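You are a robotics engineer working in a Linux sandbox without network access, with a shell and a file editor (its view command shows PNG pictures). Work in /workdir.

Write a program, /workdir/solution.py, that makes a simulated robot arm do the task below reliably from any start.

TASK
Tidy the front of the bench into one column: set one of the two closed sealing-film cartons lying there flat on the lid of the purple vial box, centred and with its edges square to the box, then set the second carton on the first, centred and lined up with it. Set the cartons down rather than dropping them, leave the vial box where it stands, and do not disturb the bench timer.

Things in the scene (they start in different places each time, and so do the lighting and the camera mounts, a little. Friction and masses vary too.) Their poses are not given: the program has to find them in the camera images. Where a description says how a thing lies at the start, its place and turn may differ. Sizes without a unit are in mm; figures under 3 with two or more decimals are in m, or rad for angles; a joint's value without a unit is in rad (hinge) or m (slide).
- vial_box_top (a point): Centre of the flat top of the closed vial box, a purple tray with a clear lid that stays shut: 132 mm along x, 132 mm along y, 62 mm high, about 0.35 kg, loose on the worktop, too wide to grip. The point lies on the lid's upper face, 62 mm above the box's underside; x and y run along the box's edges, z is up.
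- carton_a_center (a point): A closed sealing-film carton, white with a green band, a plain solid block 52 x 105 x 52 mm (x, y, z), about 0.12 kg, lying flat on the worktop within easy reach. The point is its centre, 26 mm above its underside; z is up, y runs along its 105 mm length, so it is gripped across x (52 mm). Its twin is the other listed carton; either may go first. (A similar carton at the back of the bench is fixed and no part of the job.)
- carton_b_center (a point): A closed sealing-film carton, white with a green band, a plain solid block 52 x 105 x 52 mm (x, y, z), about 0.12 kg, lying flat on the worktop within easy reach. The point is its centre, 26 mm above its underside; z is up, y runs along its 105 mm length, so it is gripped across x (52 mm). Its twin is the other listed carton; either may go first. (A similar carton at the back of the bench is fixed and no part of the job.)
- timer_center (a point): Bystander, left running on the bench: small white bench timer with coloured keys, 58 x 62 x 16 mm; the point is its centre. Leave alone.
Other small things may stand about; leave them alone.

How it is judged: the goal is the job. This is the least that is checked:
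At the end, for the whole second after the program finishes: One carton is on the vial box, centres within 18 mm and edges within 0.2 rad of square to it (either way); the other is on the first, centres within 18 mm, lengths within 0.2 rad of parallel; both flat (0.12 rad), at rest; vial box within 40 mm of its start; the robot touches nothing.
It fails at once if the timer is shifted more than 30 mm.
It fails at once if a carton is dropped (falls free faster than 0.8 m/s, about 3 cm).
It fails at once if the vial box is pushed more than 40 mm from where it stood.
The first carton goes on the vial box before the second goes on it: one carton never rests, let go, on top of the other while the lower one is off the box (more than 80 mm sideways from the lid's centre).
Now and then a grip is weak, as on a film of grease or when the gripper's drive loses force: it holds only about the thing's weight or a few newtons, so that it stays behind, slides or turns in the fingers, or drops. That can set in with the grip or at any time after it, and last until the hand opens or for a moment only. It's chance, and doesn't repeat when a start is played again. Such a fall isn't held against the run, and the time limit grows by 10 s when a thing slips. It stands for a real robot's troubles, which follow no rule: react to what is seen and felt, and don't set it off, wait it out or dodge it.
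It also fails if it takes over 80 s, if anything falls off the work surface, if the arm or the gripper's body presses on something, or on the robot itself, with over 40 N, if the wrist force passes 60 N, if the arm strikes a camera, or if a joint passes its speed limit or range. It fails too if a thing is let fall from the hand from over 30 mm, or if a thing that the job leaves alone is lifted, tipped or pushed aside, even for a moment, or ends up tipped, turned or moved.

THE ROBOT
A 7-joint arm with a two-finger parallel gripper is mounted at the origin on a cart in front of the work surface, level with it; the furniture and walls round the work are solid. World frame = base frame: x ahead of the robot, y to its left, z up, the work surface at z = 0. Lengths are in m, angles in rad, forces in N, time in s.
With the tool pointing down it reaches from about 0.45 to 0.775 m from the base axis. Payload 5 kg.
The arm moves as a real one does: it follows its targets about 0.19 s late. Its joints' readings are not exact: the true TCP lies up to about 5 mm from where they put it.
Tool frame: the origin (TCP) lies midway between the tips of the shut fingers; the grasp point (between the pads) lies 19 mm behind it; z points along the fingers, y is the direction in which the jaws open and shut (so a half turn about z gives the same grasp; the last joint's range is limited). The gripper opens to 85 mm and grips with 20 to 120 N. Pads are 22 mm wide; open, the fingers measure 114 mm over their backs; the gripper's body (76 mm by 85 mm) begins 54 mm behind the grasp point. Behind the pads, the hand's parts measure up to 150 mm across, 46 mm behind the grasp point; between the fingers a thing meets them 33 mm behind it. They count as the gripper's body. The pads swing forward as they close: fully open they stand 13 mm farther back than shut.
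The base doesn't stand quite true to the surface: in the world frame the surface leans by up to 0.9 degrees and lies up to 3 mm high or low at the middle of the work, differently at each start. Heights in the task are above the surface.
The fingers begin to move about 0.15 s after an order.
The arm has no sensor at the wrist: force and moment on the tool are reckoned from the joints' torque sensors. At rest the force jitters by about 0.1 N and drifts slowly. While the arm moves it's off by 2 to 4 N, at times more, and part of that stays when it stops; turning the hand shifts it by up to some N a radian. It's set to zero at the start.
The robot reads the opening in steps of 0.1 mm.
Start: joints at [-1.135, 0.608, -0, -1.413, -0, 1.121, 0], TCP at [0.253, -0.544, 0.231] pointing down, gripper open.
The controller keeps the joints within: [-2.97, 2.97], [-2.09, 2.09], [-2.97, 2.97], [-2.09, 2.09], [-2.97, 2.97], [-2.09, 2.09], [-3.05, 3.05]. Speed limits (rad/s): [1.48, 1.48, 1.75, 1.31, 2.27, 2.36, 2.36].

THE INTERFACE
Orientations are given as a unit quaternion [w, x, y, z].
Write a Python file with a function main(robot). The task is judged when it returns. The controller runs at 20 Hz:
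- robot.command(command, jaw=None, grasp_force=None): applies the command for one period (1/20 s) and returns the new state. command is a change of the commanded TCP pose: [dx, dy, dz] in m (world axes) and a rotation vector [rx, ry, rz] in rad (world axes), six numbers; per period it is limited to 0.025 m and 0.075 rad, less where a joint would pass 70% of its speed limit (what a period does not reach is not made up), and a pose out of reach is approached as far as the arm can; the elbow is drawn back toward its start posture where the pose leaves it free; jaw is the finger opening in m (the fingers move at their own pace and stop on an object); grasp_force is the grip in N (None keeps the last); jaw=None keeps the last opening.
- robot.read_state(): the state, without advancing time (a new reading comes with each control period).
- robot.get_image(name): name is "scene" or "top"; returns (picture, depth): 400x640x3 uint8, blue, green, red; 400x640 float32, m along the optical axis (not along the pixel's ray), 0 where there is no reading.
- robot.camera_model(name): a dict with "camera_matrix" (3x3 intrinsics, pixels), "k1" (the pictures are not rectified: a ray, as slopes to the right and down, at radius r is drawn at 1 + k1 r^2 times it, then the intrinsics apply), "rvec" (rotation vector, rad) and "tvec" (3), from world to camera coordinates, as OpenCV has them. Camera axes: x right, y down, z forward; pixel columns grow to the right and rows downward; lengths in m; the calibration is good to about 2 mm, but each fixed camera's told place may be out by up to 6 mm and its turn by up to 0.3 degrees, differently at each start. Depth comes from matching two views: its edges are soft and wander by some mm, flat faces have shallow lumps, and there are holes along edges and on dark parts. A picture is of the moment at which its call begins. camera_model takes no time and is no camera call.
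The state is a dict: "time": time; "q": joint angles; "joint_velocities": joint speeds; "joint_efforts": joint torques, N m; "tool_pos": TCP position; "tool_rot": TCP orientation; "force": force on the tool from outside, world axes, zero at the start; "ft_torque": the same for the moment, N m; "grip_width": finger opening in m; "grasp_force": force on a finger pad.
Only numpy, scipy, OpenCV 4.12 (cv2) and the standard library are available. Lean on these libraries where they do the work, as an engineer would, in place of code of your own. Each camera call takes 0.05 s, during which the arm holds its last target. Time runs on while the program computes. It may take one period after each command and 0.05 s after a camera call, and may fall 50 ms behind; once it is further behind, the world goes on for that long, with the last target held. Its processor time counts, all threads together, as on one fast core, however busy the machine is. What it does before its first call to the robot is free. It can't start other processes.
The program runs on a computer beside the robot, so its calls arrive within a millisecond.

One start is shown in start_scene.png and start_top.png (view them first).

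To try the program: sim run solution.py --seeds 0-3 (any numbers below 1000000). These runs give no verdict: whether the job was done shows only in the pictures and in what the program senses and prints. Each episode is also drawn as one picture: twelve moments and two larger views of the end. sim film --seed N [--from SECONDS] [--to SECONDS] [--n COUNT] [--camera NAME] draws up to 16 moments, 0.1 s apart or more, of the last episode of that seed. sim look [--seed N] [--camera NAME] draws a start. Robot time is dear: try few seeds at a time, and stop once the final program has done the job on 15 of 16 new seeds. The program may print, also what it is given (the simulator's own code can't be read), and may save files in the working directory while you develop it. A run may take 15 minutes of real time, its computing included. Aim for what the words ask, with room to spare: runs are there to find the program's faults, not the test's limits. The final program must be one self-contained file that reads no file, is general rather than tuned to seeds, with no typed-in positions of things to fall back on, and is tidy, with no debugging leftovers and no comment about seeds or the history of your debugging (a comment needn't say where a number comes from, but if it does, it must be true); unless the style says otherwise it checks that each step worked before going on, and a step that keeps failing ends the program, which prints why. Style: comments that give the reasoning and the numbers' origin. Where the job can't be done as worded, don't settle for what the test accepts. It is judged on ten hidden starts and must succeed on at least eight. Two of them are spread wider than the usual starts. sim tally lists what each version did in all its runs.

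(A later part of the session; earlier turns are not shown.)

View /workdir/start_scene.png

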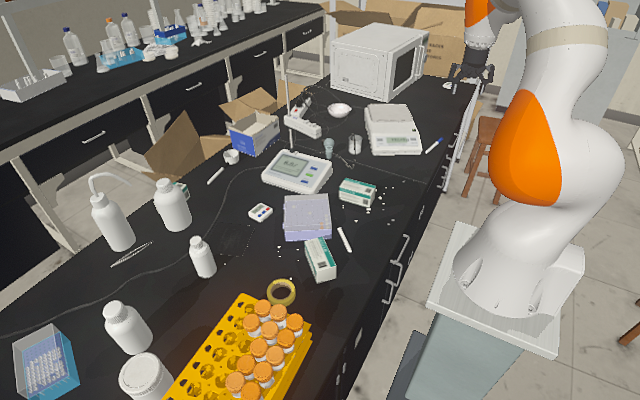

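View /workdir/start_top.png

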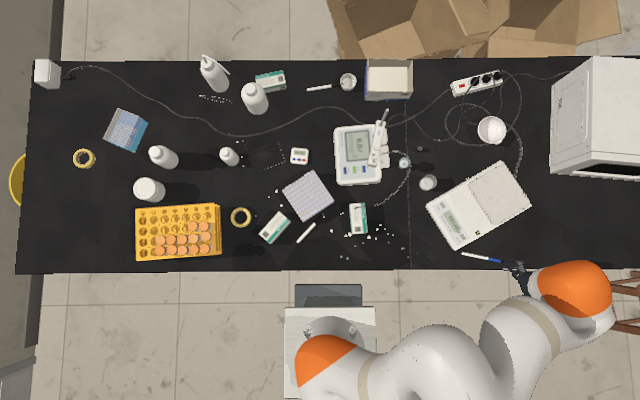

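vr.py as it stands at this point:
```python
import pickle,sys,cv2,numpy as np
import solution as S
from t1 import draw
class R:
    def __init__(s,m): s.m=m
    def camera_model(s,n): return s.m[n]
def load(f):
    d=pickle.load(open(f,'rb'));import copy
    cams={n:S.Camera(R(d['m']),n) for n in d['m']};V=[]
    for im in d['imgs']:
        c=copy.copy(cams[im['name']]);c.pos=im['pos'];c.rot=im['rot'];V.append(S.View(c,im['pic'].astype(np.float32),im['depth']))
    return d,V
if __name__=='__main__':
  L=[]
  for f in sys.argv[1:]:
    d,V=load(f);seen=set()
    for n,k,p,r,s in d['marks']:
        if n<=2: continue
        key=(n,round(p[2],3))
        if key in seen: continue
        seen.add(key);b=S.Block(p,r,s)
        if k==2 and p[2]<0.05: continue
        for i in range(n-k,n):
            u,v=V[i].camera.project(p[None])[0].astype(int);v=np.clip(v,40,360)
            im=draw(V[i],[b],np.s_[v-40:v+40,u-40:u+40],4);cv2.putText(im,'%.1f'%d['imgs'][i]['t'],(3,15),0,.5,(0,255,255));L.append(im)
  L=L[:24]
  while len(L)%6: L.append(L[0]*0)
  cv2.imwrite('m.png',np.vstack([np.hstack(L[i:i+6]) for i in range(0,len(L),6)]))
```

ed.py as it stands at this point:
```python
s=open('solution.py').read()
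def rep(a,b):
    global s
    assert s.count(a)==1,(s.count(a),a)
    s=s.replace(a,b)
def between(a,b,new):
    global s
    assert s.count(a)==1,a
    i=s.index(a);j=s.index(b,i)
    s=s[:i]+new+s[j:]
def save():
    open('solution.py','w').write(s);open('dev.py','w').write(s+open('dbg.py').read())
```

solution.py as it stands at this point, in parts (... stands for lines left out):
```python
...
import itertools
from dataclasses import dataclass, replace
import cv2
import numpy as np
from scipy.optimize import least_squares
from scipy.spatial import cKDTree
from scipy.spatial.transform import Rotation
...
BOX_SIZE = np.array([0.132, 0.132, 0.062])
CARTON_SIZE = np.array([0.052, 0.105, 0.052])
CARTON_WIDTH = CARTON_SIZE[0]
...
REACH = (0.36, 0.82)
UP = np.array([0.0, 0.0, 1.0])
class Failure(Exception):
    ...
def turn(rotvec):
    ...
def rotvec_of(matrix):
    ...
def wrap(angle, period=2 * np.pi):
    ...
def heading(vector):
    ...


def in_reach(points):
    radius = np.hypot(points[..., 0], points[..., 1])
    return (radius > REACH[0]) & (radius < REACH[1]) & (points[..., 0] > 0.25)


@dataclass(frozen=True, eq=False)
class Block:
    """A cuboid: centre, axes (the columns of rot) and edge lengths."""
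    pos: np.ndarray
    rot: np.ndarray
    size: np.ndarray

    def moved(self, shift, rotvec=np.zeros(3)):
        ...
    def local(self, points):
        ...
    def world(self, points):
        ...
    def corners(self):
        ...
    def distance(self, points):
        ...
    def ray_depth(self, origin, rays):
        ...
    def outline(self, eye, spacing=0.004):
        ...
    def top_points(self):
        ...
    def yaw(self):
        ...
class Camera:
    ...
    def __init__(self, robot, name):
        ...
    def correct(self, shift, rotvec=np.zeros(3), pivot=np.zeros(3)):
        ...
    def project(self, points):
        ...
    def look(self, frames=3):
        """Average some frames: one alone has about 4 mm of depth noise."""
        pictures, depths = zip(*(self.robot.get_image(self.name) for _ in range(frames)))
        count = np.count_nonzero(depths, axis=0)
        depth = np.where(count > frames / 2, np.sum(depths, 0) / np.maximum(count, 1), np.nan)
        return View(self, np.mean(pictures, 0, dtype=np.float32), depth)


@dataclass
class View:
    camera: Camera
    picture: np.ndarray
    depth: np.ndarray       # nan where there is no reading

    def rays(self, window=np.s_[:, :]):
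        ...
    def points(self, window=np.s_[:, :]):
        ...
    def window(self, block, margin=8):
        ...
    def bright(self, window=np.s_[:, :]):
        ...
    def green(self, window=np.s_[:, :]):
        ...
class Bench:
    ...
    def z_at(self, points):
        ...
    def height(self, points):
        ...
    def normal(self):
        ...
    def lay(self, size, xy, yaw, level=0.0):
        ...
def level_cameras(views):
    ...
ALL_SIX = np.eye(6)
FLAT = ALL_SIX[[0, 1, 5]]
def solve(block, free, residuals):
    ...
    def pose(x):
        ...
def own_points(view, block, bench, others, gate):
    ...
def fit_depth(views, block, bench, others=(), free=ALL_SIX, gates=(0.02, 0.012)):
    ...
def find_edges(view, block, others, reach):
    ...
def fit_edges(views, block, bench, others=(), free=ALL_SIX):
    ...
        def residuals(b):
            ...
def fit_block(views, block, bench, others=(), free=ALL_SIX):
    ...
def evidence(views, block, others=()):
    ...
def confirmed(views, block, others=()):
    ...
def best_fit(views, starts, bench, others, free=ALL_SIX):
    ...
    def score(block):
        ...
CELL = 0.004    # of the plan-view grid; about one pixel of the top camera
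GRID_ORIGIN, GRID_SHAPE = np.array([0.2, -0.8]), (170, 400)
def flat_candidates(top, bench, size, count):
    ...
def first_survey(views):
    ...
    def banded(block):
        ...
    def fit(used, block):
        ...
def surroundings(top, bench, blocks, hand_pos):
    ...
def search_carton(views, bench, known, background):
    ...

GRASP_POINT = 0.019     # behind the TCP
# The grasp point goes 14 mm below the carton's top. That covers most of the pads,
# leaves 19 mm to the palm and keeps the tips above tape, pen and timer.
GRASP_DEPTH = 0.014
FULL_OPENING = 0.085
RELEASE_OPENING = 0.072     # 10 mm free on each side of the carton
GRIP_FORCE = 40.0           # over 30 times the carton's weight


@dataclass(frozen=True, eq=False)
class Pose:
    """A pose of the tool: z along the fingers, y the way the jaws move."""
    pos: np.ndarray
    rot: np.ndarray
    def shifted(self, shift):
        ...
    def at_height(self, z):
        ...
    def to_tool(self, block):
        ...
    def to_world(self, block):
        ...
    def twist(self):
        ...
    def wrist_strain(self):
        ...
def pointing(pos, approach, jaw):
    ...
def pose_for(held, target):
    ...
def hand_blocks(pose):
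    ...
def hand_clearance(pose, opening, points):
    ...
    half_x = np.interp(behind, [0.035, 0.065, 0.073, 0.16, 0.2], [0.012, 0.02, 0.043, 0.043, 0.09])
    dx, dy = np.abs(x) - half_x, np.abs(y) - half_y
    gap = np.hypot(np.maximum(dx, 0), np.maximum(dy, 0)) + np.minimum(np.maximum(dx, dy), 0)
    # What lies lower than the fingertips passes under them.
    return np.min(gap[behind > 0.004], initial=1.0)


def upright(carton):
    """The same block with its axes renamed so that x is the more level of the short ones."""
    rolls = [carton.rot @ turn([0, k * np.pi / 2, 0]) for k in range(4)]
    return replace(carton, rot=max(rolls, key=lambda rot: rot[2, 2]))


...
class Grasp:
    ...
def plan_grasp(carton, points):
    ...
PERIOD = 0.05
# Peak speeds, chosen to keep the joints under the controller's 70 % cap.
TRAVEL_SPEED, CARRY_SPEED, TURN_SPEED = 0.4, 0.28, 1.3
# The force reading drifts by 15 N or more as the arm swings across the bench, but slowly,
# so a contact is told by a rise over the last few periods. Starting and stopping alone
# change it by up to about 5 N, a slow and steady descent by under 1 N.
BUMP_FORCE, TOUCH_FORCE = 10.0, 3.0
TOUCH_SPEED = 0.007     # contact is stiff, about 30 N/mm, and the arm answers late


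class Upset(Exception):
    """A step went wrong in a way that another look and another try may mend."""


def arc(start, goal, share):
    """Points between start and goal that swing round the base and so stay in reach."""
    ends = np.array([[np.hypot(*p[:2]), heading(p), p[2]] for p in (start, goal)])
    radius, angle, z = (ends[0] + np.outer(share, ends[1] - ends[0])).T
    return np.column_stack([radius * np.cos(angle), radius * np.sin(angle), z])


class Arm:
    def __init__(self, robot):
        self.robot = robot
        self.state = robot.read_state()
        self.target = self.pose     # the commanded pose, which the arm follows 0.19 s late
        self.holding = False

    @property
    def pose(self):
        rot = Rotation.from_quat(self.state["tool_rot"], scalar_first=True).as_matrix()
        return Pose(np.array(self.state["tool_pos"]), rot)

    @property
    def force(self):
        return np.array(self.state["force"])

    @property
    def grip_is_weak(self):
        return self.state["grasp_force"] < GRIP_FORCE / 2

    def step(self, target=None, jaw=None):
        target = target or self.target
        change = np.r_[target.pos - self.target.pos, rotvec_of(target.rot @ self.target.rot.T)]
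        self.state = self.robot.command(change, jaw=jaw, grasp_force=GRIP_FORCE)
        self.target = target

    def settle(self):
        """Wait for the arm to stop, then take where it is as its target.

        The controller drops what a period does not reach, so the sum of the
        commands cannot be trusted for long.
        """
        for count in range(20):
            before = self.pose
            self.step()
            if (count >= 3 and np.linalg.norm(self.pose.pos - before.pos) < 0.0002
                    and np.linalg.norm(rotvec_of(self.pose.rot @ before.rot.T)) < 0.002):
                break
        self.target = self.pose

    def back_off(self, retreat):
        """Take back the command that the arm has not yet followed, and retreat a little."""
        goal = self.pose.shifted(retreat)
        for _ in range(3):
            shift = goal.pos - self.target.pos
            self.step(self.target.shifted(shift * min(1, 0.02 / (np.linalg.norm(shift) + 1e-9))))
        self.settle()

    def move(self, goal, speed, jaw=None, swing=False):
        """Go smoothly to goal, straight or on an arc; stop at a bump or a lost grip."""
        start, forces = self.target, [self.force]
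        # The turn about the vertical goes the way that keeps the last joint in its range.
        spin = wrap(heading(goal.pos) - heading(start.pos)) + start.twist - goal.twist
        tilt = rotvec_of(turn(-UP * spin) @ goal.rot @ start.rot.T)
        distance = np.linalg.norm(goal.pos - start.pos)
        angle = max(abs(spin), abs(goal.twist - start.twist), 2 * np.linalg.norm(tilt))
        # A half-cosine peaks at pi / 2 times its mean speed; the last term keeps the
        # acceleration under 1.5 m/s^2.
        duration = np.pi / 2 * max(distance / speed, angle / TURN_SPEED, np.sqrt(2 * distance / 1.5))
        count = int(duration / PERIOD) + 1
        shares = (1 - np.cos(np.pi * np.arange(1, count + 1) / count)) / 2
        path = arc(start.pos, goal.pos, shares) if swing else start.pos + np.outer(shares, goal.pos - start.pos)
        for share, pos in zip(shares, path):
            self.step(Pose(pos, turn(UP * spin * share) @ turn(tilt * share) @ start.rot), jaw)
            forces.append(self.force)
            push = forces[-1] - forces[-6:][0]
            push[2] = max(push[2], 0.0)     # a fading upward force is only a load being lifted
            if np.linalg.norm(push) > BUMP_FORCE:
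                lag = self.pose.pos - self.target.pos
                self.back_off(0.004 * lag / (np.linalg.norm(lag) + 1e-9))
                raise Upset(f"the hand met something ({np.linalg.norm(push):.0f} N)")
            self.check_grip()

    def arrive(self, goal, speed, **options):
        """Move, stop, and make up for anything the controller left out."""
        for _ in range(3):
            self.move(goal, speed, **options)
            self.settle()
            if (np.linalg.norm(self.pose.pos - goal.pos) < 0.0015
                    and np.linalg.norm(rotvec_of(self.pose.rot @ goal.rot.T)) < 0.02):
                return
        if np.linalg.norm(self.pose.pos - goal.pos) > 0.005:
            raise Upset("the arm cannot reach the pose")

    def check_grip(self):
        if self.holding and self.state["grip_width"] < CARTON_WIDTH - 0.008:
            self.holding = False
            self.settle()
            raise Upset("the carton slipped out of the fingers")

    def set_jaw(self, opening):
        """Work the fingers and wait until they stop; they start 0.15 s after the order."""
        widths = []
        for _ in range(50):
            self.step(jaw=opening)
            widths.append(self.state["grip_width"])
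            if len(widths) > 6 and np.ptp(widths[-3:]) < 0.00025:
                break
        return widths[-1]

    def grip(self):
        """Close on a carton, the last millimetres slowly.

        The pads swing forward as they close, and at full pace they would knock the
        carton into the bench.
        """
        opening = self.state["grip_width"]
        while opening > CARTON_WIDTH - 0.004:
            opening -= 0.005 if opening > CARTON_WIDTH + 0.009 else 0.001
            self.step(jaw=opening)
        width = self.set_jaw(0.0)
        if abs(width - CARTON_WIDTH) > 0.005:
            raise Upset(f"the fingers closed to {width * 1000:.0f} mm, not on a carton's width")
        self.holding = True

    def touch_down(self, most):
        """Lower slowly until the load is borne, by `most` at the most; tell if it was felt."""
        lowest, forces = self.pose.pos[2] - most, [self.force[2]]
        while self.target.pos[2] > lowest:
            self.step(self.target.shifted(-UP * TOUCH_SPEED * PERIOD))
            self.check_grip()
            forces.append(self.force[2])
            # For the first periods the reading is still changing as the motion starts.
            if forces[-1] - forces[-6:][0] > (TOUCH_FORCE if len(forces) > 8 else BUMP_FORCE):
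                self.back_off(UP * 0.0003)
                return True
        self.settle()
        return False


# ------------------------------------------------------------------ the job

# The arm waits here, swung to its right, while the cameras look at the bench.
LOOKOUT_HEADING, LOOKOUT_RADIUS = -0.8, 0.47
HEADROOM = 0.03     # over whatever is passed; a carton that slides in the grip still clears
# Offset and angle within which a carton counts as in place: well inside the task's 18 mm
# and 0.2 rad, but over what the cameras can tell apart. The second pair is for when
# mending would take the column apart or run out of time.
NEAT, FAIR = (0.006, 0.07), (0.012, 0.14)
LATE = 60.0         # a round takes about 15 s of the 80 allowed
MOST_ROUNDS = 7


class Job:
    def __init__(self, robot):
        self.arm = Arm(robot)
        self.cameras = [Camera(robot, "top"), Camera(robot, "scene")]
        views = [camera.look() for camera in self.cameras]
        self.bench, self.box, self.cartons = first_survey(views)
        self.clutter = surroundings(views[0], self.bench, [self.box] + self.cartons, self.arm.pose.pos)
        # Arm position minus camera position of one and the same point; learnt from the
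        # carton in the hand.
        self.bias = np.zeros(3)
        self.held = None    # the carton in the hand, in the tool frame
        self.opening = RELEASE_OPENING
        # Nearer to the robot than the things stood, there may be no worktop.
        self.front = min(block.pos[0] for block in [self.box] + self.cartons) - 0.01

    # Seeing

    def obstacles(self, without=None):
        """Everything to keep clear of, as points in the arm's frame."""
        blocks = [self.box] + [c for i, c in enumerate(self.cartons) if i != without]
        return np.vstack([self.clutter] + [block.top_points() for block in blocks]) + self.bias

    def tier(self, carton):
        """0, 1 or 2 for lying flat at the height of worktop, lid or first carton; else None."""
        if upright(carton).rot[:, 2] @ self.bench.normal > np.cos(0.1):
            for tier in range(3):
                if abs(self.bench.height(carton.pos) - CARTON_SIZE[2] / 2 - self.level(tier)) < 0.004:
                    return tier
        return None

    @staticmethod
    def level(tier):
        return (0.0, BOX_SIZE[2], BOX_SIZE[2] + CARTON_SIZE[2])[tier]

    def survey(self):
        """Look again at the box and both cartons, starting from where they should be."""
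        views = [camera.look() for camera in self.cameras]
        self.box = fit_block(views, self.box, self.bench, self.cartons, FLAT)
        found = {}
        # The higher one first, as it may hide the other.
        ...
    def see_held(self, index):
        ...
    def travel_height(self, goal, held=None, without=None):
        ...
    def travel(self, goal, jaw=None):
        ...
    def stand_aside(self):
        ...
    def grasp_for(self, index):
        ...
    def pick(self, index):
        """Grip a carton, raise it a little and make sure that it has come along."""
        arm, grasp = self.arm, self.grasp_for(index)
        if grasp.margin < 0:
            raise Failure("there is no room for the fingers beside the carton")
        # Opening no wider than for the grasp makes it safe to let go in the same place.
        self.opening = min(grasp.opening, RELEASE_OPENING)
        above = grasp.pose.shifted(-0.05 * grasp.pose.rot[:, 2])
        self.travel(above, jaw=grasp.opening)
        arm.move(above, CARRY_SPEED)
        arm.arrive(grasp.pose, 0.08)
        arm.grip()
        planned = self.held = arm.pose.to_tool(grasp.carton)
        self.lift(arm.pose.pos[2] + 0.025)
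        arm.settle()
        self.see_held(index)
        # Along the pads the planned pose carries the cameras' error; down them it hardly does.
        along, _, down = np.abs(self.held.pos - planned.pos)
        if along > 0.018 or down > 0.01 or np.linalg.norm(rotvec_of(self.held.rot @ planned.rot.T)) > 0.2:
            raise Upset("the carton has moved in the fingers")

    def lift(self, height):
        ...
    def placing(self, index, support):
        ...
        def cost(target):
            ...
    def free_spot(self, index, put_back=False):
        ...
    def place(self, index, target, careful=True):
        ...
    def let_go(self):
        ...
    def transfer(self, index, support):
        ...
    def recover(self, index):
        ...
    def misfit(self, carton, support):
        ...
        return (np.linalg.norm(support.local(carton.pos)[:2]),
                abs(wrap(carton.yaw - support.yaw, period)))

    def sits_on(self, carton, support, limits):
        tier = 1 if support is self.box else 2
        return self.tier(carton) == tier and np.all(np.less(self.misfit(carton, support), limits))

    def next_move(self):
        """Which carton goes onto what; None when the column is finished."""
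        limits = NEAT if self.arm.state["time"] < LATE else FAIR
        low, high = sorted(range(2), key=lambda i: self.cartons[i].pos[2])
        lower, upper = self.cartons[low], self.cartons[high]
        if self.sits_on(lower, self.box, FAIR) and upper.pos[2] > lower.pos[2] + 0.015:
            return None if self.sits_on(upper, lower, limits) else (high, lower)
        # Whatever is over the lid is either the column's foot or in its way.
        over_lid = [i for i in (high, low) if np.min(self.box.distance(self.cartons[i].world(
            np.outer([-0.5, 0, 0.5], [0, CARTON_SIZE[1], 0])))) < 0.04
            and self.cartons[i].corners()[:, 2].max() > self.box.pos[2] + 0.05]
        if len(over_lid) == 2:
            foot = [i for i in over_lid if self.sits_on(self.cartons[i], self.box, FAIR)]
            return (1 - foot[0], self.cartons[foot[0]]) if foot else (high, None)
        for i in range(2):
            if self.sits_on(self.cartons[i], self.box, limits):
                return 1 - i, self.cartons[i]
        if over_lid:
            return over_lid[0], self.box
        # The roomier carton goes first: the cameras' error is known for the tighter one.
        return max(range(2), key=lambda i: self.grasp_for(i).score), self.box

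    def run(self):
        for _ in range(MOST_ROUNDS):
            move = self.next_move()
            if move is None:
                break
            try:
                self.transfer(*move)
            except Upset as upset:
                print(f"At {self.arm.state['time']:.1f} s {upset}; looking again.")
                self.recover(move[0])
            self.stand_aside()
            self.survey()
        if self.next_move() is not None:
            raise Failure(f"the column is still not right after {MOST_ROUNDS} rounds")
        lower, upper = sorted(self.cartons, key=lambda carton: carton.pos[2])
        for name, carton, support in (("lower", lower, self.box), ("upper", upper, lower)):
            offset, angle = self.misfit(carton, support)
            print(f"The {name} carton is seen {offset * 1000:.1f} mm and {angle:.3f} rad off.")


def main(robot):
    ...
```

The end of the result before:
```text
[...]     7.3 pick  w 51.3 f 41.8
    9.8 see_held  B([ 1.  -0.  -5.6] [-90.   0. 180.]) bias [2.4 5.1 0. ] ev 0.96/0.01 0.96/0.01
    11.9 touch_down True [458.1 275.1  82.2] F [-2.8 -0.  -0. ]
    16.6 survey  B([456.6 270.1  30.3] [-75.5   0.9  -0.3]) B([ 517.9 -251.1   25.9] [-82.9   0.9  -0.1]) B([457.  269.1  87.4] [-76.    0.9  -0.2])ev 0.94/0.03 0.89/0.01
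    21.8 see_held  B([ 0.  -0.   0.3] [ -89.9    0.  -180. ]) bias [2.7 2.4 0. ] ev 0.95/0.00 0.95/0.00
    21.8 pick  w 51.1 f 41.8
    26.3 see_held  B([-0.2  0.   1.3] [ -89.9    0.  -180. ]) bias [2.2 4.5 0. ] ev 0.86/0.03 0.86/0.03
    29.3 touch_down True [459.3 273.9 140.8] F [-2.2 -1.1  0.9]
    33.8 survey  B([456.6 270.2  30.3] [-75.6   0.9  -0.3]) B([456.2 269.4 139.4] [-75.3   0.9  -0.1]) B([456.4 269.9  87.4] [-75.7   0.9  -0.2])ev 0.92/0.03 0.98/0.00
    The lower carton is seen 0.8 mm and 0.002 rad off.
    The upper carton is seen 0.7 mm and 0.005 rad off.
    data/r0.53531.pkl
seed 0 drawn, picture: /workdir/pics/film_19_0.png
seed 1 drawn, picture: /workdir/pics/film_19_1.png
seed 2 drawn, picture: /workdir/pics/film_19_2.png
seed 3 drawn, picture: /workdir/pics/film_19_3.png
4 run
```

```bash
cd /workdir; python3 - <<'E'
import pickle,numpy as np
for f in ('0.53963','0.52308'):
    d=pickle.load(open('data/r%s.pkl'%f,'rb'))
    F=np.array([s['force'] for s,_,_ in d['log']]);T=np.array([s['time'] for s,_,_ in d['log']])
    hp=F[5:]-F[:-5];hp[:,2]=np.maximum(hp[:,2],0);n=np.linalg.norm(hp,axis=1)
    print(f,[(round(T[i+5],2),round(n[i],1)) for i in np.where(n>5.5)[0]])
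E
awk '($1>25.4 && $1<26.3)||($1>19.5&&$1<21)' data/l0.53963.txt | cut -c1-110; python3 vr.py data/r0.52308.pkl data/r0.53963.pkl
```

View /workdir/m.png

```text
0.53963 [(np.float64(6.65), np.float64(10.7)), (np.float64(6.7), np.float64(12.0)), (np.float64(6.75), np.float64(12.1)), (np.float64(6.8), np.float64(12.0)), (np.float64(6.85), np.float64(9.7)), (np.float64(12.7), np.float64(33.0)), (np.float64(12.75), np.float64(28.0)), (np.float64(12.8), np.float64(15.8)), (np.float64(12.85), np.float64(9.1)), (np.float64(12.95), np.float64(6.4)), (np.float64(13.0), np.float64(6.4)), (np.float64(20.13), np.float64(6.9)), (np.float64(20.18), np.float64(9.0)), (np.float64(20.23), np.float64(8.9)), (np.float64(20.28), np.float64(8.9)), (np.float64(20.33), np.float64(9.0)), (np.float64(25.73), np.float64(21.6)), (np.float64(25.78), np.float64(37.7)), (np.float64(25.83), np.float64(33.7)), (np.float64(25.88), np.float64(22.6)), (np.float64(25.93), np.float64(16.1)), (np.float64(26.03), np.float64(6.6)), (np.float64(26.08), np.float64(6.7))]
0.52308 [(np.float64(7.01), np.float64(7.4)), (np.float64(7.06), np.float64(7.2)), (np.float64(7.11), np.float64(7.3)), (np.float64(7.16), np.float64(6.1)), (np.float64(12.16), np.float64(9.8)), (np.float64(12.21), np.float64(23.0)), (np.float64(12.26), np.float64(19.4)), (np.float64(12.31), np.float64(11.9)), (np.float64(12.36), np.float64(7.0)), (np.float64(21.95), np.float64(13.3)), (np.float64(22.0), np.float64(15.2)), (np.float64(22.05), np.float64(15.0)), (np.float64(22.1), np.float64(15.0)), (np.float64(22.15), np.float64(10.5)), (np.float64(28.85), np.float64(8.2)), (np.float64(28.9), np.float64(22.1)), (np.float64(28.95), np.float64(19.0)), (np.float64(29.0), np.float64(12.7)), (np.float64(29.05), np.float64(8.1))]
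19.53 p [429.4, -244.3, 13.6] cmd [0.0, 0.0, 0.0, 0.0, 0.0, 0.0] F [-0.1, 2.1, 0.8] w 75.5 g 0.0 q [-0.53, 0.7
19.58 p [429.4, -244.3, 13.6] cmd [0.0, 0.0, 0.0, 0.0, 0.0, 0.0] F [-0.2, 2.1, 0.8] w 70.5 g 0.0 q [-0.53, 0.7
19.63 p [429.4, -244.3, 13.6] cmd [0.0, 0.0, 0.0, 0.0, 0.0, 0.0] F [-0.2, 2.0, 0.9] w 65.5 g 0.0 q [-0.53, 0.7
19.68 p [429.4, -244.3, 13.6] cmd [0.0, 0.0, 0.0, 0.0, 0.0, 0.0] F [-0.2, 2.0, 0.9] w 60.5 g 0.0 q [-0.53, 0.7
19.73 p [429.4, -244.4, 13.6] cmd [0.0, 0.0, 0.0, 0.0, 0.0, 0.0] F [-0.4, 1.3, 1.4] w 59.1 g 0.3 q [-0.53, 0.7
19.78 p [429.4, -244.4, 13.6] cmd [0.0, 0.0, 0.0, 0.0, 0.0, 0.0] F [-0.3, 1.4, 1.5] w 58.0 g 0.3 q [-0.53, 0.7
19.83 p [429.4, -244.4, 13.6] cmd [0.0, 0.0, 0.0, 0.0, 0.0, 0.0] F [-0.3, 1.5, 1.4] w 57.0 g 0.3 q [-0.53, 0.7
19.88 p [429.4, -244.4, 13.6] cmd [0.0, 0.0, 0.0, 0.0, 0.0, 0.0] F [-0.4, 1.5, 1.4] w 56.0 g 0.3 q [-0.53, 0.7
19.93 p [429.4, -244.4, 13.6] cmd [0.0, 0.0, 0.0, 0.0, 0.0, 0.0] F [-0.3, 1.4, 1.4] w 55.0 g 0.4 q [-0.53, 0.7
19.98 p [429.4, -244.4, 13.6] cmd [0.0, 0.0, 0.0, 0.0, 0.0, 0.0] F [-0.3, 1.6, 1.3] w 54.0 g 0.4 q [-0.53, 0.7
20.03 p [429.4, -244.4, 13.6] cmd [0.0, 0.0, 0.0, 0.0, 0.0, 0.0] F [-0.2, 1.6, 1.3] w 53.0 g 0.4 q [-0.53, 0.7
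20.08 p [429.4, -244.4, 13.6] cmd [0.0, 0.0, 0.0, 0.0, 0.0, 0.0] F [-0.2, 1.6, 1.3] w 52.0 g 0.4 q [-0.53, 0.7
20.13 p [429.4, -244.4, 13.7] cmd [0.0, 0.0, 0.0, 0.0, 0.0, 0.0] F [-1.9, 2.5, 8.1] w 51.6 g 31.4 q [-0.53, 0.
20.18 p [429.4, -244.4, 13.7] cmd [0.0, 0.0, 0.0, 0.0, 0.0, 0.0] F [-2.5, 2.7, 10.0] w 51.5 g 39.9 q [-0.53, 0
20.23 p [429.4, -244.4, 13.7] cmd [0.0, 0.0, 0.0, 0.0, 0.0, 0.0] F [-2.4, 2.7, 9.9] w 51.5 g 39.9 q [-0.53, 0.
20.28 p [429.4, -244.4, 13.7] cmd [0.0, 0.0, 0.0, 0.0, 0.0, 0.0] F [-2.5, 2.6, 9.9] w 51.5 g 39.9 q [-0.53, 0.
20.33 p [429.4, -244.4, 13.7] cmd [0.0, 0.0, 0.0, 0.0, 0.0, 0.0] F [-2.4, 2.6, 10.0] w 51.5 g 39.9 q [-0.53, 0
20.38 p [429.4, -244.4, 13.7] cmd [0.0, 0.0, 0.0, 0.0, 0.0, 0.0] F [-2.6, 2.6, 9.9] w 51.5 g 39.9 q [-0.53, 0.
20.43 p [429.4, -244.4, 13.7] cmd [0.0, 0.0, 0.0, 0.0, 0.0, 0.0] F [-2.5, 2.6, 10.0] w 51.5 g 39.9 q [-0.53, 0
20.48 p [429.4, -244.4, 13.7] cmd [0.0, 0.0, 0.0, 0.0, 0.0, 0.0] F [-2.5, 2.6, 9.9] w 51.5 g 39.9 q [-0.53, 0.
20.53 p [429.4, -244.4, 13.7] cmd [0.0, 0.0, 1.7, 0.0, 0.0, 0.0] F [-2.2, 2.5, 8.8] w 51.5 g 40.0 q [-0.53, 0.
20.58 p [429.4, -244.4, 13.9] cmd [0.0, 0.0, 4.5, 0.0, 0.0, 0.0] F [-0.3, 2.4, -1.5] w 51.4 g 41.8 q [-0.53, 0
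20.63 p [429.3, -244.3, 14.8] cmd [0.0, 0.0, 6.2, 0.0, 0.0, 0.0] F [-0.2, 2.2, -2.2] w 51.4 g 41.8 q [-0.53, 0
20.68 p [429.3, -244.3, 17.0] cmd [0.0, 0.0, 6.2, 0.0, 0.0, 0.0] F [0.1, 1.9, -3.4] w 51.4 g 41.8 q [-0.53, 0.
20.73 p [429.3, -244.3, 20.4] cmd [0.0, 0.0, 4.5, 0.0, 0.0, 0.0] F [-1.1, 1.2, -3.4] w 51.4 g 41.8 q [-0.53, 0
20.78 p [429.4, -244.3, 24.7] cmd [0.0, 0.0, 1.7, 0.0, 0.0, 0.0] F [0.0, 1.4, -2.9] w 51.4 g 41.8 q [-0.53, 0.
20.83 p [429.4, -244.4, 28.8] cmd [0.0, 0.0, 0.0, 0.0, 0.0, 0.0] F [-0.4, 1.1, -1.8] w 51.4 g 41.8 q [-0.53, 0
20.88 p [429.5, -244.4, 32.2] cmd [0.0, 0.0, 0.0, 0.0, 0.0, 0.0] F [0.0, 1.3, -1.9] w 51.4 g 41.8 q [-0.53, 0.
20.93 p [429.5, -244.4, 34.5] cmd [0.0, 0.0, 0.0, 0.0, 0.0, 0.0] F [-0.2, 1.9, -1.8] w 51.4 g 41.8 q [-0.53, 0
20.98 p [429.5, -244.4, 36.0] cmd [0.0, 0.0, 0.0, 0.0, 0.0, 0.0] F [0.1, 1.7, -2.3] w 51.4 g 41.8 q [-0.53, 0.
25.43 p [434.5, -61.1, 131.9] cmd [0.0, 0.0, -0.3, 0.0, 0.0, 0.0] F [0.1, 0.8, -0.0] w 51.4 g 41.8 q [-0.18, 0
25.48 p [434.5, -61.1, 131.5] cmd [0.0, 0.0, -0.3, 0.0, 0.0, 0.0] F [-0.1, 0.8, 0.1] w 51.4 g 41.8 q [-0.18, 0
25.53 p [434.5, -61.1, 131.2] cmd [0.0, 0.0, -0.3, 0.0, 0.0, 0.0] F [0.1, 0.5, 0.5] w 51.4 g 41.8 q [-0.18, 0.
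25.58 p [434.5, -61.1, 130.8] cmd [0.0, 0.0, -0.3, 0.0, 0.0, 0.0] F [0.2, 0.6, 0.4] w 51.4 g 41.8 q [-0.18, 0.
25.63 p [434.5, -61.1, 130.5] cmd [0.0, 0.0, -0.3, 0.0, 0.0, 0.0] F [0.0, 0.6, 0.3] w 51.4 g 41.8 q [-0.18, 0.
25.68 p [434.5, -61.1, 130.1] cmd [0.0, 0.0, -0.3, 0.0, 0.0, 0.0] F [-0.0, 0.4, 0.2] w 51.4 g 41.8 q [-0.18, 0
25.73 p [434.6, -61.1, 129.9] cmd [0.0, 0.0, -0.3, 0.0, 0.0, 0.0] F [-4.1, 1.1, 21.4] w 51.4 g 44.0 q [-0.18, 
25.78 p [434.6, -61.1, 129.8] cmd [0.1, 0.0, 1.4, 0.0, 0.0, 0.0] F [-8.1, 1.3, 37.3] w 51.4 g 45.7 q [-0.17, 0
25.83 p [434.6, -61.1, 129.8] cmd [0.0, 0.0, 0.0, 0.0, 0.0, 0.0] F [-7.9, 1.3, 33.1] w 51.4 g 45.5 q [-0.17, 0
25.88 p [434.6, -61.1, 129.9] cmd [0.0, 0.0, 0.0, 0.0, 0.0, 0.0] F [-5.0, 1.0, 22.3] w 51.4 g 44.2 q [-0.17, 0
25.93 p [434.6, -61.1, 129.9] cmd [0.0, 0.0, 0.0, 0.0, 0.0, 0.0] F [-3.4, 0.8, 16.0] w 51.4 g 43.5 q [-0.17, 0
25.98 p [434.6, -61.1, 129.9] cmd [0.0, 0.0, 0.0, 0.0, 0.0, 0.0] F [-2.4, 0.8, 11.7] w 51.4 g 42.9 q [-0.17, 0
26.03 p [434.6, -61.1, 130.0] cmd [0.0, 0.0, 0.0, 0.0, 0.0, 0.0] F [-1.6, 0.7, 9.0] w 51.4 g 42.7 q [-0.17, 0.
26.08 p [434.6, -61.1, 130.0] cmd [0.0, 0.0, 0.0, 0.0, 0.0, 0.0] F [-1.3, 0.4, 7.5] w 51.4 g 42.5 q [-0.17, 0.
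26.13 p [434.6, -61.1, 130.0] cmd [0.0, 0.0, 0.0, 0.0, 0.0, 0.0] F [-0.9, 0.5, 6.4] w 51.4 g 42.4 q [-0.17, 0.
26.18 p [434.6, -61.1, 130.0] cmd [0.0, 0.0, 0.0, 0.0, 0.0, 0.0] F [-0.9, 0.3, 5.8] w 51.4 g 42.3 q [-0.17, 0.
26.23 p [434.6, -61.1, 130.0] cmd [0.0, 0.0, 0.0, 0.0, 0.0, 0.0] F [-0.7, 0.1, 5.4] w 51.4 g 42.3 q [-0.17, 0.
26.28 p [434.6, -61.1, 129.9] cmd [0.0, 0.0, 0.0, 0.0, 0.0, 0.0] F [0.1, 0.4, 1.1] w 57.3 g 0.0 q [-0.17, 0.45
```

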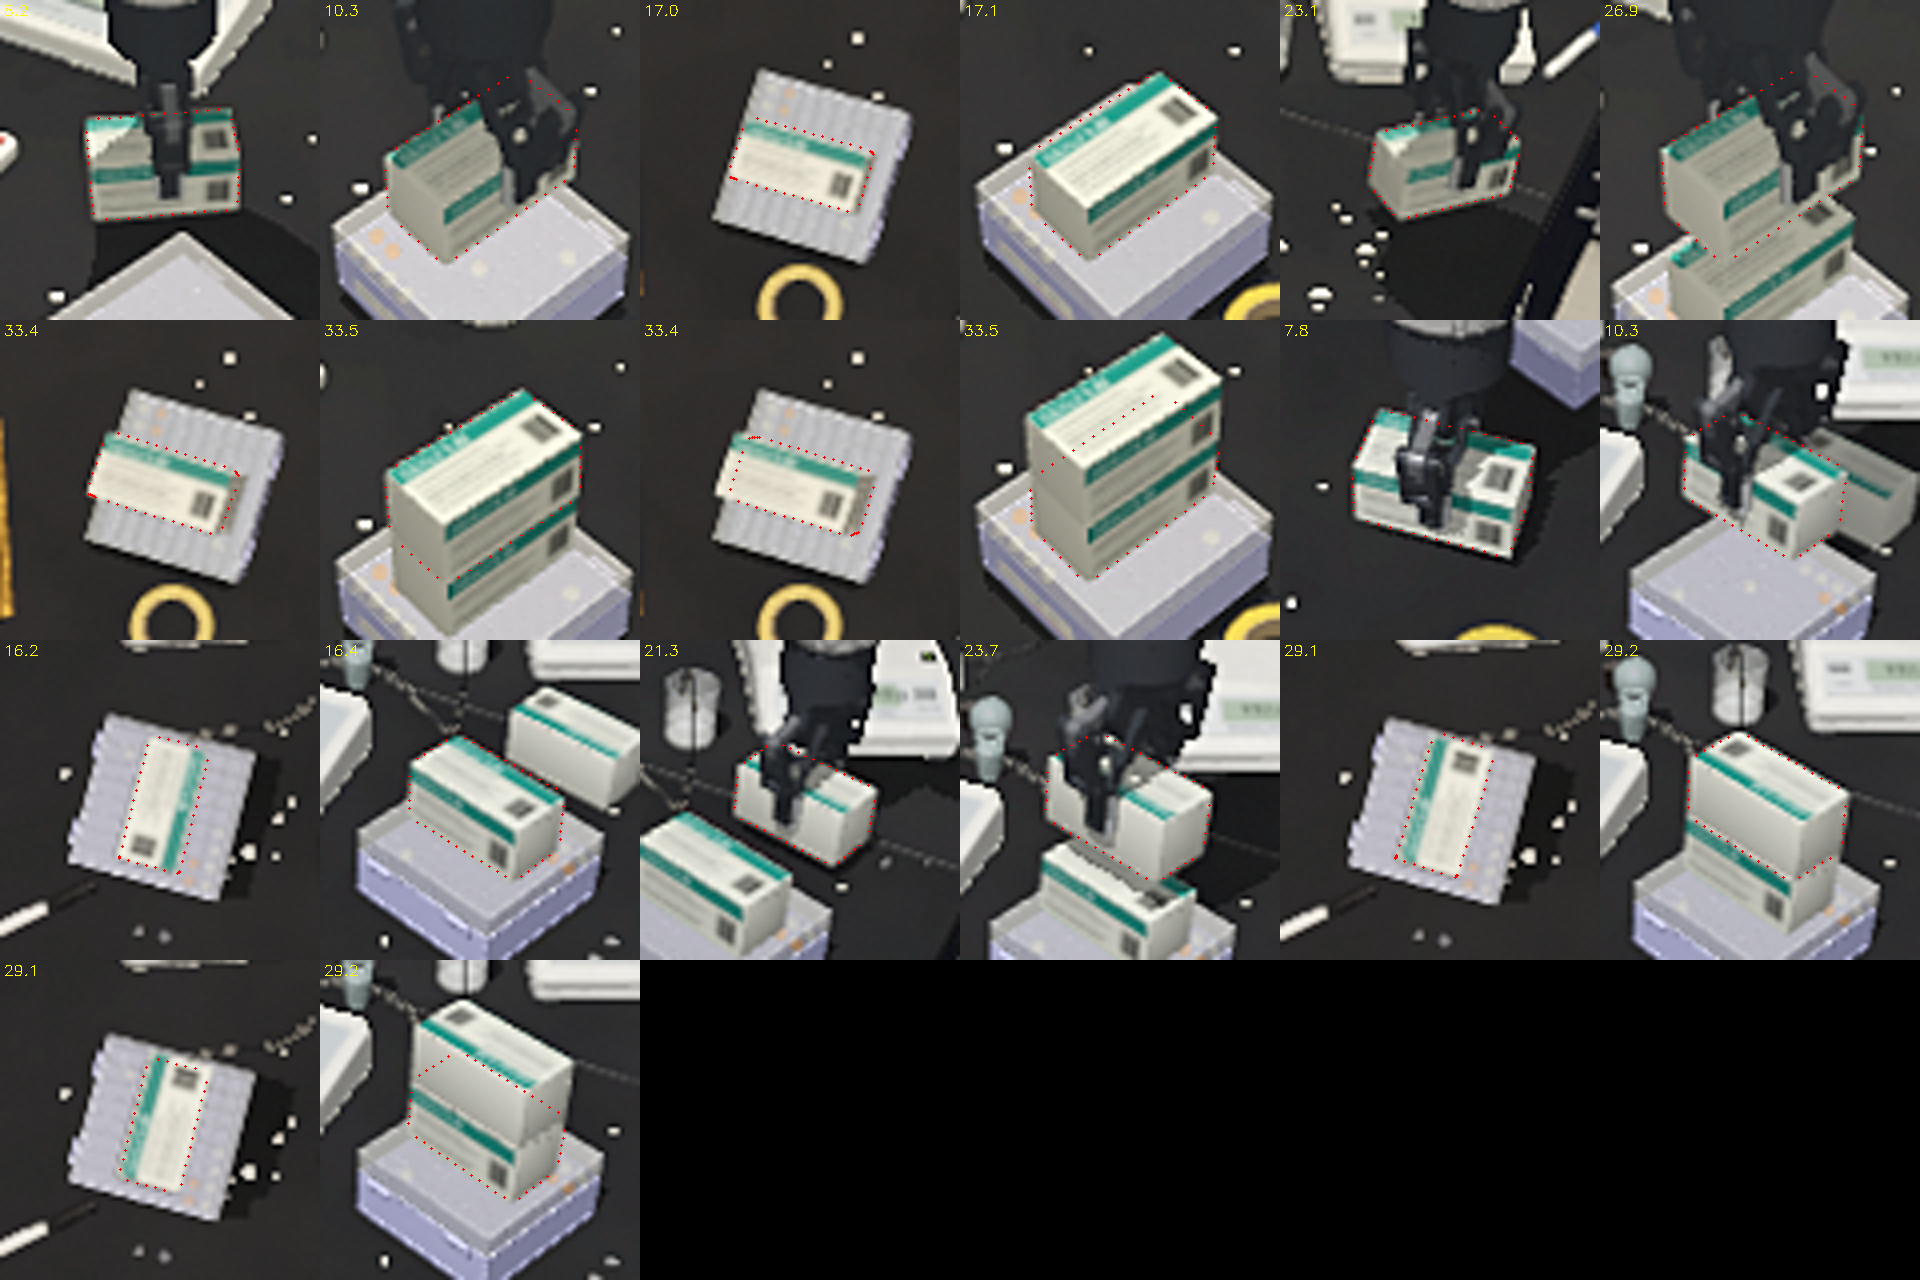

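```bash
cd /workdir; python3 - <<'E'
from ed import *
rep("GRIP_FORCE = 40.0           # over 30 times the carton's weight\n","""# The least the gripper offers is still 17 times the carton's weight, and a light grip
# lets the carton slide in the pads before an unforeseen contact overloads the wrist.
GRIP_FORCE = 20.0
""")
rep("TOUCH_SPEED = 0.007     # contact is stiff, about 30 N/mm, and the arm answers late","TOUCH_SPEED = 0.0045    # contact is stiff: at 7 mm/s the force reached 37 N before the arm stopped")
between("    def tier(self","    @staticmethod",'''    def tier(self, carton):
        """0, 1 or 2 for lying flat at the height of worktop, lid or first carton; else None.

        Leaning on something raises a carton's centre, and height is seen much better than
        tilt, which can be 0.1 rad out for a half-hidden carton.
        """
        if np.abs(self.bench.normal @ carton.rot[:, [0, 2]]).max() > np.cos(0.2):
            for tier in range(3):
                if abs(self.bench.height(carton.pos) - CARTON_SIZE[2] / 2 - self.level(tier)) < 0.004:
                    return tier
        return None

''')
between("def upright(","@dataclass\nclass Grasp","")
between("    def next_move","    def run(self)",'''    def over_lid(self, carton):
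        points = self.box.local(carton.top_points())
        return np.any((np.abs(points[:, :2]).max(1) < BOX_SIZE[0] / 2) & (points[:, 2] > BOX_SIZE[2] / 2))

    def next_move(self):
        """Which carton goes onto what (None: the worktop); None when the column is finished."""
        limits = NEAT if self.arm.state["time"] < LATE else FAIR
        by_height = sorted(range(2), key=lambda i: -self.cartons[i].pos[2])
        over_lid = [i for i in by_height if self.over_lid(self.cartons[i])]
        for i, foot in enumerate(self.cartons):
            if self.sits_on(foot, self.box, FAIR):
                if self.sits_on(self.cartons[1 - i], foot, limits):
                    return None
                if 1 - i in over_lid or self.sits_on(foot, self.box, limits):
                    return 1 - i, foot
        # The foot of the column has yet to be set, and the lid must be free for that.
        if len(over_lid) == 2:
            return over_lid[0], None
        if over_lid:
            return over_lid[0], self.box

        # The roomier carton goes first, so that the cameras' error is known for the tighter
        # one. Failing that the nearer one does, and need not be carried over its twin.
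        def merit(i):
            return self.grasp_for(i).score - 0.02 * np.linalg.norm(self.cartons[i].pos - self.box.pos)

        return max(range(2), key=merit), self.box

''')
rep("        arm.arrive(grasp.pose, 0.08)\n","        arm.arrive(grasp.pose, 0.08 if grasp.margin > 0.008 else 0.03)\n")
save()
E
sim run dev.py --seeds 4-11 | grep -v -E "drawn|data/r"
```

```text
seed 4: ran (33.12 s, 0.62 s of it while the program computed)
  peaks (forces smoothed over 0.04 s; joint_speed as a share of its limit): {'wrist_N': 11.07, 'joint_speed': 0.47}
  printed:
    data/l0.55976.txt
    0.7 __init__  B([570.8 157.5  32.3] [-47.4  -0.7   0.2]) B([493.  -41.2  29.2] [38.8  0.2  0.7]) B([ 408.3 -275.    31.3] [67.3  0.5  0.5])ev 0.97/0.01 0.88/0.02 0.87/0.02
    7.2 see_held  B([ 0.9  0.  -6.5] [-90.   0. 180.]) bias [ 4.3  3.5 -0.1] ev 0.99/0.00 0.99/0.00
    7.2 pick  w 51.7 f 21.1
    9.5 see_held  B([ 1.8  0.  -5.6] [-90.   0. 180.]) bias [ 4.1  3.3 -0.1] ev 0.97/0.00 0.97/0.00
    12.1 touch_down True [573.8 162.3  83.9] F [1.7 0.6 2.5]
    16.5 survey  B([571.1 157.4  32.3] [-47.4  -0.7   0.2]) B([571.  158.2  89.3] [-137.5   -0.3   -0.7]) B([ 408.2 -275.1   31.2] [67.5  0.5  0.5])ev 0.97/0.01 0.88/0.06
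    21.4 see_held  B([ 3.3  0.  -4.4] [ -90.    0. -180.]) bias [ 2.7 -0.2 -0. ] ev 0.90/0.05 0.90/0.05
    21.4 pick  w 51.7 f 21.2
    25.2 see_held  B([ 4.7  0.  -5.3] [ -90.    0. -180.]) bias [ 5.7  2.6 -0.1] ev 0.96/0.00 0.96/0.00
    27.7 touch_down True [573.5 164.5 136.9] F [1.3 0.4 3.9]
    31.8 survey  B([571.1 157.4  32.3] [-47.4  -0.7   0.2]) B([570.7 157.4  89.4] [-137.3   -0.3   -0.7]) B([570.9 158.9 141.3] [-138.5   -0.3   -0.7])ev 0.95/0.02 0.99/0.01
    The lower carton is seen 1.1 mm and 0.003 rad off.
    The upper carton is seen 1.3 mm and 0.021 rad off.
seed 5: ran (33.88 s, 0.63 s of it while the program computed)
  peaks (forces smoothed over 0.04 s; joint_speed as a share of its limit): {'wrist_N': 15.72, 'joint_speed': 0.47}
  printed:
    data/l0.54519.txt
    0.7 __init__  B([429.4 -77.4  26.3] [-51.2   0.4   0.5]) B([416.  302.2  25.3] [-87.7   0.    0.6]) B([ 487.1 -226.4   19.7] [-86.9   0.    0.6])ev 0.95/0.01 0.88/0.01 0.90/0.00
    6.6 see_held  B([ 0.5 -0.  -7.3] [-90.   0. 180.]) bias [-0.   0.9  0. ] ev 0.92/0.01 0.92/0.01
    6.6 pick  w 51.7 f 21.2
    8.8 see_held  B([-0.8 -0.  -6.6] [-90.   0. 180.]) bias [0.2 0.5 0. ] ev 0.75/0.02 0.75/0.02
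    11.9 touch_down True [430.2 -76.2  76.5] F [-0.4 -5.4  1.8]
    15.9 survey  B([429.6 -77.4  26.3] [-51.    0.4   0.5]) B([416.  302.2  25.3] [-87.7   0.    0.6]) B([429.6 -77.6  83.3] [-51.7   0.4   0.5])ev 0.94/0.02 0.98/0.01
    22.8 see_held  B([-0.5  0.  -7.6] [-90.   0. 180.]) bias [0.1 3.  0. ] ev 0.98/0.01 0.98/0.01
    22.8 pick  w 51.7 f 21.1
    26.1 see_held  B([ 0.2  0.  -7.2] [-90.   0. 180.]) bias [1.1 1.7 0. ] ev 0.80/0.03 0.80/0.03
    28.8 touch_down True [430.6 -76.1 127.9] F [-2.4 -5.3  3.9]
    32.6 survey  B([429.6 -77.3  26.3] [-51.1   0.4   0.5]) B([429.7 -76.5 135.3] [-52.9   0.4   0.5]) B([429.8 -77.7  83.2] [-50.9   0.4   0.5])ev 0.90/0.04 0.96/0.00
    The lower carton is seen 0.4 mm and 0.003 rad off.
    The upper carton is seen 1.7 mm and 0.035 rad off.
seed 6: ran (33.12 s, 0.62 s of it while the program computed)
  peaks (forces smoothed over 0.04 s; joint_speed as a share of its limit): {'wrist_N': 18.16, 'joint_speed': 0.54}
  printed:
    data/l0.53540.txt
    0.7 __init__  B([442.6 -28.8  39.1] [-55.6  -0.4   0.2]) B([ 507.  -246.5   33.7] [27.4  0.2  0.4]) B([665.9 187.7  32.3] [-57.1  -0.4   0.2])ev 0.96/0.02 0.83/0.03 0.84/0.04
    6.6 see_held  B([ 0.1  0.  -6.6] [-90.   0. 180.]) bias [ 1.7  0.9 -0. ] ev 0.94/0.01 0.94/0.01
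    6.6 pick  w 51.6 f 21.2
    9.0 see_held  B([ 2.   0.  -6.8] [-90.   0. 180.]) bias [ 2.1  1.2 -0. ] ev 0.97/0.01 0.97/0.01
    11.5 touch_down True [443.4 -25.7  89.8] F [-2.4 -0.6  4.3]
    15.0 survey  B([442.7 -28.9  39.1] [-55.7  -0.4   0.2]) B([442.5 -28.4  96. ] [-145.8   -0.2   -0.4]) B([665.9 187.7  32.2] [-57.1  -0.4   0.2])ev 0.95/0.01 0.95/0.02
    22.6 see_held  B([ 0.5  0.  -7.3] [-90.   0. 180.]) bias [ 1.3  2.5 -0. ] ev 0.98/0.02 0.98/0.02
    22.6 pick  w 51.6 f 21.1
    25.8 see_held  B([-2. -0. -7.] [-90.   0. 180.]) bias [ 0.6  2.  -0. ] ev 0.95/0.01 0.95/0.01
    28.5 touch_down True [444.1 -28.3 140.5] F [-2.  -0.4  3.9]
    31.8 survey  B([442.7 -28.9  39.1] [-55.6  -0.4   0.2]) B([442.5 -28.   96. ] [-145.6   -0.2   -0.4]) B([442.9 -29.5 148. ] [-145.7   -0.2   -0.4])ev 0.92/0.03 0.97/0.00
    The lower carton is seen 1.0 mm and 0.001 rad off.
    The upper carton is seen 1.5 mm and 0.003 rad off.
seed 7: ran (49.33 s, 0.72 s of it while the program computed)
  peaks (forces smoothed over 0.04 s; joint_speed as a share of its limit): {'wrist_N': 12.81, 'joint_speed': 0.4}
  printed:
    data/l0.53355.txt
    0.7 __init__  B([534.3 158.1  33. ] [-12.6   0.8  -0.5]) B([ 358.  -257.1   21.1] [-69.7   0.8   0.5]) B([447.9 -72.4  24.3] [-54.4   0.9   0.3])ev 0.97/0.01 0.89/0.01 0.85/0.01
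    7.0 see_held  B([-0.4 -0.  -5.5] [ -89.9    0.  -180. ]) bias [ 2.5 -3.5 -0. ] ev 0.89/0.02 0.89/0.02
    7.0 pick  w 51.7 f 21.2
    9.4 see_held  B([-1.9 -0.  -4.8] [ -89.9    0.  -180. ]) bias [ 3.3 -3.7 -0. ] ev 0.90/0.03 0.90/0.03
    12.4 touch_down True [538.1 156.6  83.5] F [-4.2 -1.7  1.3]
    17.2 survey  B([534.5 158.5  33. ] [-12.4   0.8  -0.5]) B([ 358.  -256.6   21.1] [-69.9   0.8   0.5]) B([533.2 160.4  89.9] [-12.9   0.8  -0.4])ev 0.95/0.02 0.97/0.00
    22.6 see_held  B([ 0.2 -0.  -5. ] [ -89.9    0.  -180. ]) bias [ 3.3 -3.8 -0. ] ev 0.91/0.02 0.91/0.02
    22.6 pick  w 51.7 f 21.2
    26.4 see_held  B([-4.1  0.  -5. ] [ -89.9    0.  -180. ]) bias [ 3.6 -3.8 -0. ] ev 0.92/0.01 0.92/0.01
    29.4 touch_down True [537.8 161.  135.4] F [-5.7 -1.2  2.6]
    33.9 survey  B([534.6 157.9  33. ] [-12.3   0.8  -0.5]) B([532.  164.9 142. ] [-13.2   0.8  -0.4]) B([534.2 159.   89.9] [-12.9   0.8  -0.4])ev 0.91/0.04 0.98/0.02
    40.5 see_held  B([-4.2 -0.  -5. ] [ -90.    0. -180.]) bias [ 3.8 -3.9 -0. ] ev 0.90/0.03 0.90/0.03
    40.5 pick  w 51.7 f 21.1
    43.5 touch_down True [539.1 159.3 135.1] F [-7.6 -1.3  1.8]
    48.0 survey  B([534.7 158.1  33. ] [-12.3   0.8  -0.5]) B([533.9 163.3 142. ] [-12.9   0.8  -0.4]) B([531.9 160.5  89.9] [-13.3   0.8  -0.4])ev 0.90/0.04 0.97/0.01
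    The lower carton is seen 3.8 mm and 0.017 rad off.
    The upper carton is seen 4.3 mm and 0.008 rad off.
seed 8: ran (46.76 s, 0.71 s of it while the program computed)
  peaks (forces smoothed over 0.04 s; joint_speed as a share of its limit): {'wrist_N': 15.18, 'joint_speed': 0.44}
  printed:
    data/l0.54853.txt
    0.7 __init__  B([461.5 107.8  33.7] [-44.5  -0.3  -0. ]) B([ 404.1 -257.    30.3] [-40.6  -0.3   0. ]) B([529.6 281.9  27.8] [-51.5  -0.3  -0. ])ev 0.96/0.01 0.28/0.00 0.83/0.02
    9.1 see_held  B([-0.   0.  -6.8] [-90.   0. 180.]) bias [-1.2  1.5 -0. ] ev 0.98/0.00 0.98/0.00
    9.1 pick  w 51.7 f 21.1
    11.2 see_held  B([-0.2 -0.  -6.3] [-90.   0. 180.]) bias [-0.2  0.5 -0. ] ev 0.87/0.05 0.87/0.05
    14.1 touch_down True [461.3 108.2  83.1] F [10.5  5.   1.8]
    18.2 survey  B([461.7 107.6  33.7] [-44.5  -0.3  -0. ]) B([ 404.1 -257.    30.3] [-40.8  -0.3   0. ]) B([461.3 108.9  90.7] [-45.   -0.3  -0. ])ev 0.95/0.02 0.96/0.02
    At 23.5 s the grip is weak; looking again.
    23.7 see_held  B([ 0.7 -0.  -6.2] [ -89.8    0.  -180. ]) bias [ 2.9 -2.1 -0. ] ev 0.98/0.02 0.98/0.02
    25.3 touch_down False [ 404.  -256.4   18.1] F [10.7  4.2  2.9]
    No touch was felt on setting down; the next look will tell.
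    29.6 survey  B([461.7 107.6  33.7] [-44.5  -0.3  -0. ]) B([ 402.  -255.2   30.3] [-40.5  -0.3   0. ]) B([461.3 109.1  90.7] [-45.2  -0.3  -0. ])ev 0.95/0.02 0.97/0.01
    35.6 see_held  B([ 0.4  0.  -4.8] [-89.8  -0.  180. ]) bias [ 1.8 -1.2 -0. ] ev 0.94/0.01 0.94/0.01
    35.6 pick  w 51.6 f 21.2
    38.9 see_held  B([-1.6 -0.  -5.6] [-89.8  -0.  180. ]) bias [ 0.4  0.2 -0. ] ev 0.88/0.02 0.88/0.02
    41.6 touch_down True [462.8 110.7 137. ] F [9.3 3.9 2.4]
    45.5 survey  B([461.7 107.7  33.7] [-44.6  -0.3  -0. ]) B([462.1 109.1 142.7] [-46.2  -0.3  -0. ]) B([461.3 108.5  90.7] [-45.   -0.3   0. ])ev 0.91/0.02 0.98/0.00
    The lower carton is seen 0.8 mm and 0.008 rad off.
    The upper carton is seen 0.8 mm and 0.021 rad off.
seed 9: ran (31.66 s, 0.61 s of it while the program computed)
  peaks (forces smoothed over 0.04 s; joint_speed as a share of its limit): {'wrist_N': 20.12, 'joint_speed': 0.48}
  printed:
    data/l0.54854.txt
    0.7 __init__  B([433.5  17.7  31.8] [-28.1  -0.5   0.3]) B([ 444.3 -172.3   27.6] [51.1  0.2  0.5]) B([518.8 144.1  25.6] [-77.1  -0.5  -0.2])ev 0.93/0.03 0.33/0.00 0.87/0.02
    8.1 see_held  B([ 0.4  0.  -6.2] [ -90.    0. -180.]) bias [ 0.1 -0.5  0. ] ev 0.97/0.00 0.97/0.00
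    8.1 pick  w 51.7 f 21.2
    10.1 see_held  B([-0.1 -0.  -6.8] [ -90.    0. -180.]) bias [ 0.5  0.2 -0. ] ev 0.95/0.00 0.95/0.00
    12.8 touch_down True [434.   17.6  81.9] F [-0.8  0.3  2.4]
    16.5 survey  B([433.5  17.6  31.8] [-28.1  -0.5   0.3]) B([ 444.3 -172.1   27.6] [51.   0.2  0.5]) B([433.7  17.7  88.9] [-118.    -0.3   -0.5])ev 0.92/0.03 0.96/0.02
    21.6 see_held  B([ 1.  -0.  -5.1] [ -90.   -0. -180.]) bias [-0.2 -0.6  0. ] ev 0.96/0.01 0.96/0.01
    21.6 pick  w 51.7 f 21.2
    24.0 see_held  B([ 2.7 -0.  -5.7] [ -90.   -0. -180.]) bias [ 0.5  0.7 -0. ] ev 0.92/0.01 0.92/0.01
    26.9 touch_down True [431.7  19.9 134.2] F [-2.3  1.8  4.8]
    30.4 survey  B([433.5  17.6  31.8] [-28.1  -0.5   0.3]) B([433.6  19.5 140.9] [-117.9   -0.3   -0.5]) B([433.7  17.9  88.9] [-117.9   -0.3   -0.5])ev 0.91/0.03 0.99/0.00
    The lower carton is seen 0.2 mm and 0.004 rad off.
    The upper carton is seen 1.5 mm and 0.001 rad off.
seed 10: ran (34.49 s, 0.64 s of it while the program computed)
  peaks (forces smoothed over 0.04 s; joint_speed as a share of its limit): {'wrist_N': 14.82, 'joint_speed': 0.44}
  printed:
    data/l0.53977.txt
    0.7 __init__  B([472.1 256.2  31.1] [-73.8  -0.4   0.6]) B([418.4 -75.2  23.8] [-78.1  -0.4   0.6]) B([ 493.4 -201.3   22.1] [41.4  0.7  0.1])ev 0.92/0.03 0.87/0.01 0.87/0.01
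    6.9 see_held  B([ 0.  0. -6.] [ -90.   -0. -180.]) bias [ 0.4 -1.7 -0. ] ev 0.98/0.00 0.98/0.00
    6.9 pick  w 51.7 f 21.2
    9.9 see_held  B([ 1.5 -0.  -7.2] [ -90.   -0. -180.]) bias [-0.3  0.7  0. ] ev 0.95/0.00 0.95/0.00
    12.5 touch_down True [470.3 256.8  81.1] F [ 0.7 -2.9  2.4]
    17.1 survey  B([472.  256.6  31.1] [-73.8  -0.4   0.6]) B([472.5 257.1  88.1] [-74.2  -0.3   0.6]) B([ 493.5 -201.5   22.1] [41.3  0.7  0.1])ev 0.91/0.05 0.94/0.02
    22.2 see_held  B([ 0.1 -0.  -6.1] [-90.   0. 180.]) bias [1.5 2.4 0. ] ev 0.99/0.00 0.99/0.00
    22.2 pick  w 51.7 f 21.1
    26.1 see_held  B([ 4.5 -0.  -7.8] [-90.   0. 180.]) bias [ 1.8  1.3 -0. ] ev 0.89/0.03 0.89/0.03
    28.8 touch_down True [469.9 257.5 132.5] F [ 1.2 -2.7  2.7]
    33.2 survey  B([472.  256.7  31.1] [-73.8  -0.4   0.6]) B([471.7 257.5  88.1] [-73.9  -0.3   0.6]) B([473.1 257.3 140.1] [-74.5  -0.3   0.6])ev 0.88/0.06 0.99/0.00
    The lower carton is seen 1.5 mm and 0.001 rad off.
    The upper carton is seen 0.9 mm and 0.010 rad off.
seed 11: ran (35.79 s, 0.64 s of it while the program computed)
  peaks (forces smoothed over 0.04 s; joint_speed as a share of its limit): {'wrist_N': 19.48, 'joint_speed': 0.46}
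  printed:
    data/l0.55505.txt
    0.6 __init__  B([419.9  32.7  28.5] [-26.   -0.2  -0.4]) B([ 471.4 -201.8   25.4] [-24.2  -0.3  -0.4]) B([549.3 224.9  22.6] [ 0.6 -0.4 -0.2])ev 0.94/0.03 0.28/0.00 0.89/0.01
    8.9 see_held  B([-0.4 -0.  -7.1] [ -90.    0. -180.]) bias [9.6 0.1 0. ] ev 0.98/0.00 0.98/0.00
    8.9 pick  w 51.7 f 21.1
    11.2 see_held  B([ 1.2 -0.  -7.6] [ -90.    0. -180.]) bias [8.3 0.7 0. ] ev 0.89/0.01 0.89/0.01
    14.0 touch_down True [427.6  32.1  77.3] F [2.2 2.5 3.1]
    18.5 survey  B([419.9  32.6  28.5] [-26.   -0.2  -0.4]) B([ 471.3 -201.7   25.5] [-24.2  -0.3  -0.4]) B([418.9  32.6  85.5] [-26.7  -0.3  -0.4])ev 0.95/0.02 0.95/0.01
    25.0 see_held  B([-1.8 -0.  -5.7] [ -89.9    0.  -180. ]) bias [9.1 0.4 0. ] ev 0.90/0.04 0.90/0.04
    25.0 pick  w 51.7 f 21.1
    27.6 see_held  B([-1.7 -0.  -6.4] [ -89.9    0.  -180. ]) bias [8.8 0.5 0. ] ev 0.88/0.02 0.88/0.02
    30.2 touch_down True [428.4  34.9 131.2] F [0.4 2.5 6. ]
    34.5 survey  B([420.   32.6  28.5] [-26.   -0.2  -0.4]) B([418.7  32.3 137.5] [-28.9  -0.3  -0.4]) B([419.7  32.5  85.5] [-27.3  -0.3  -0.4])ev 0.92/0.04 0.99/0.00
    The lower carton is seen 0.6 mm and 0.022 rad off.
    The upper carton is seen 1.0 mm and 0.029 rad off.
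8 run
```

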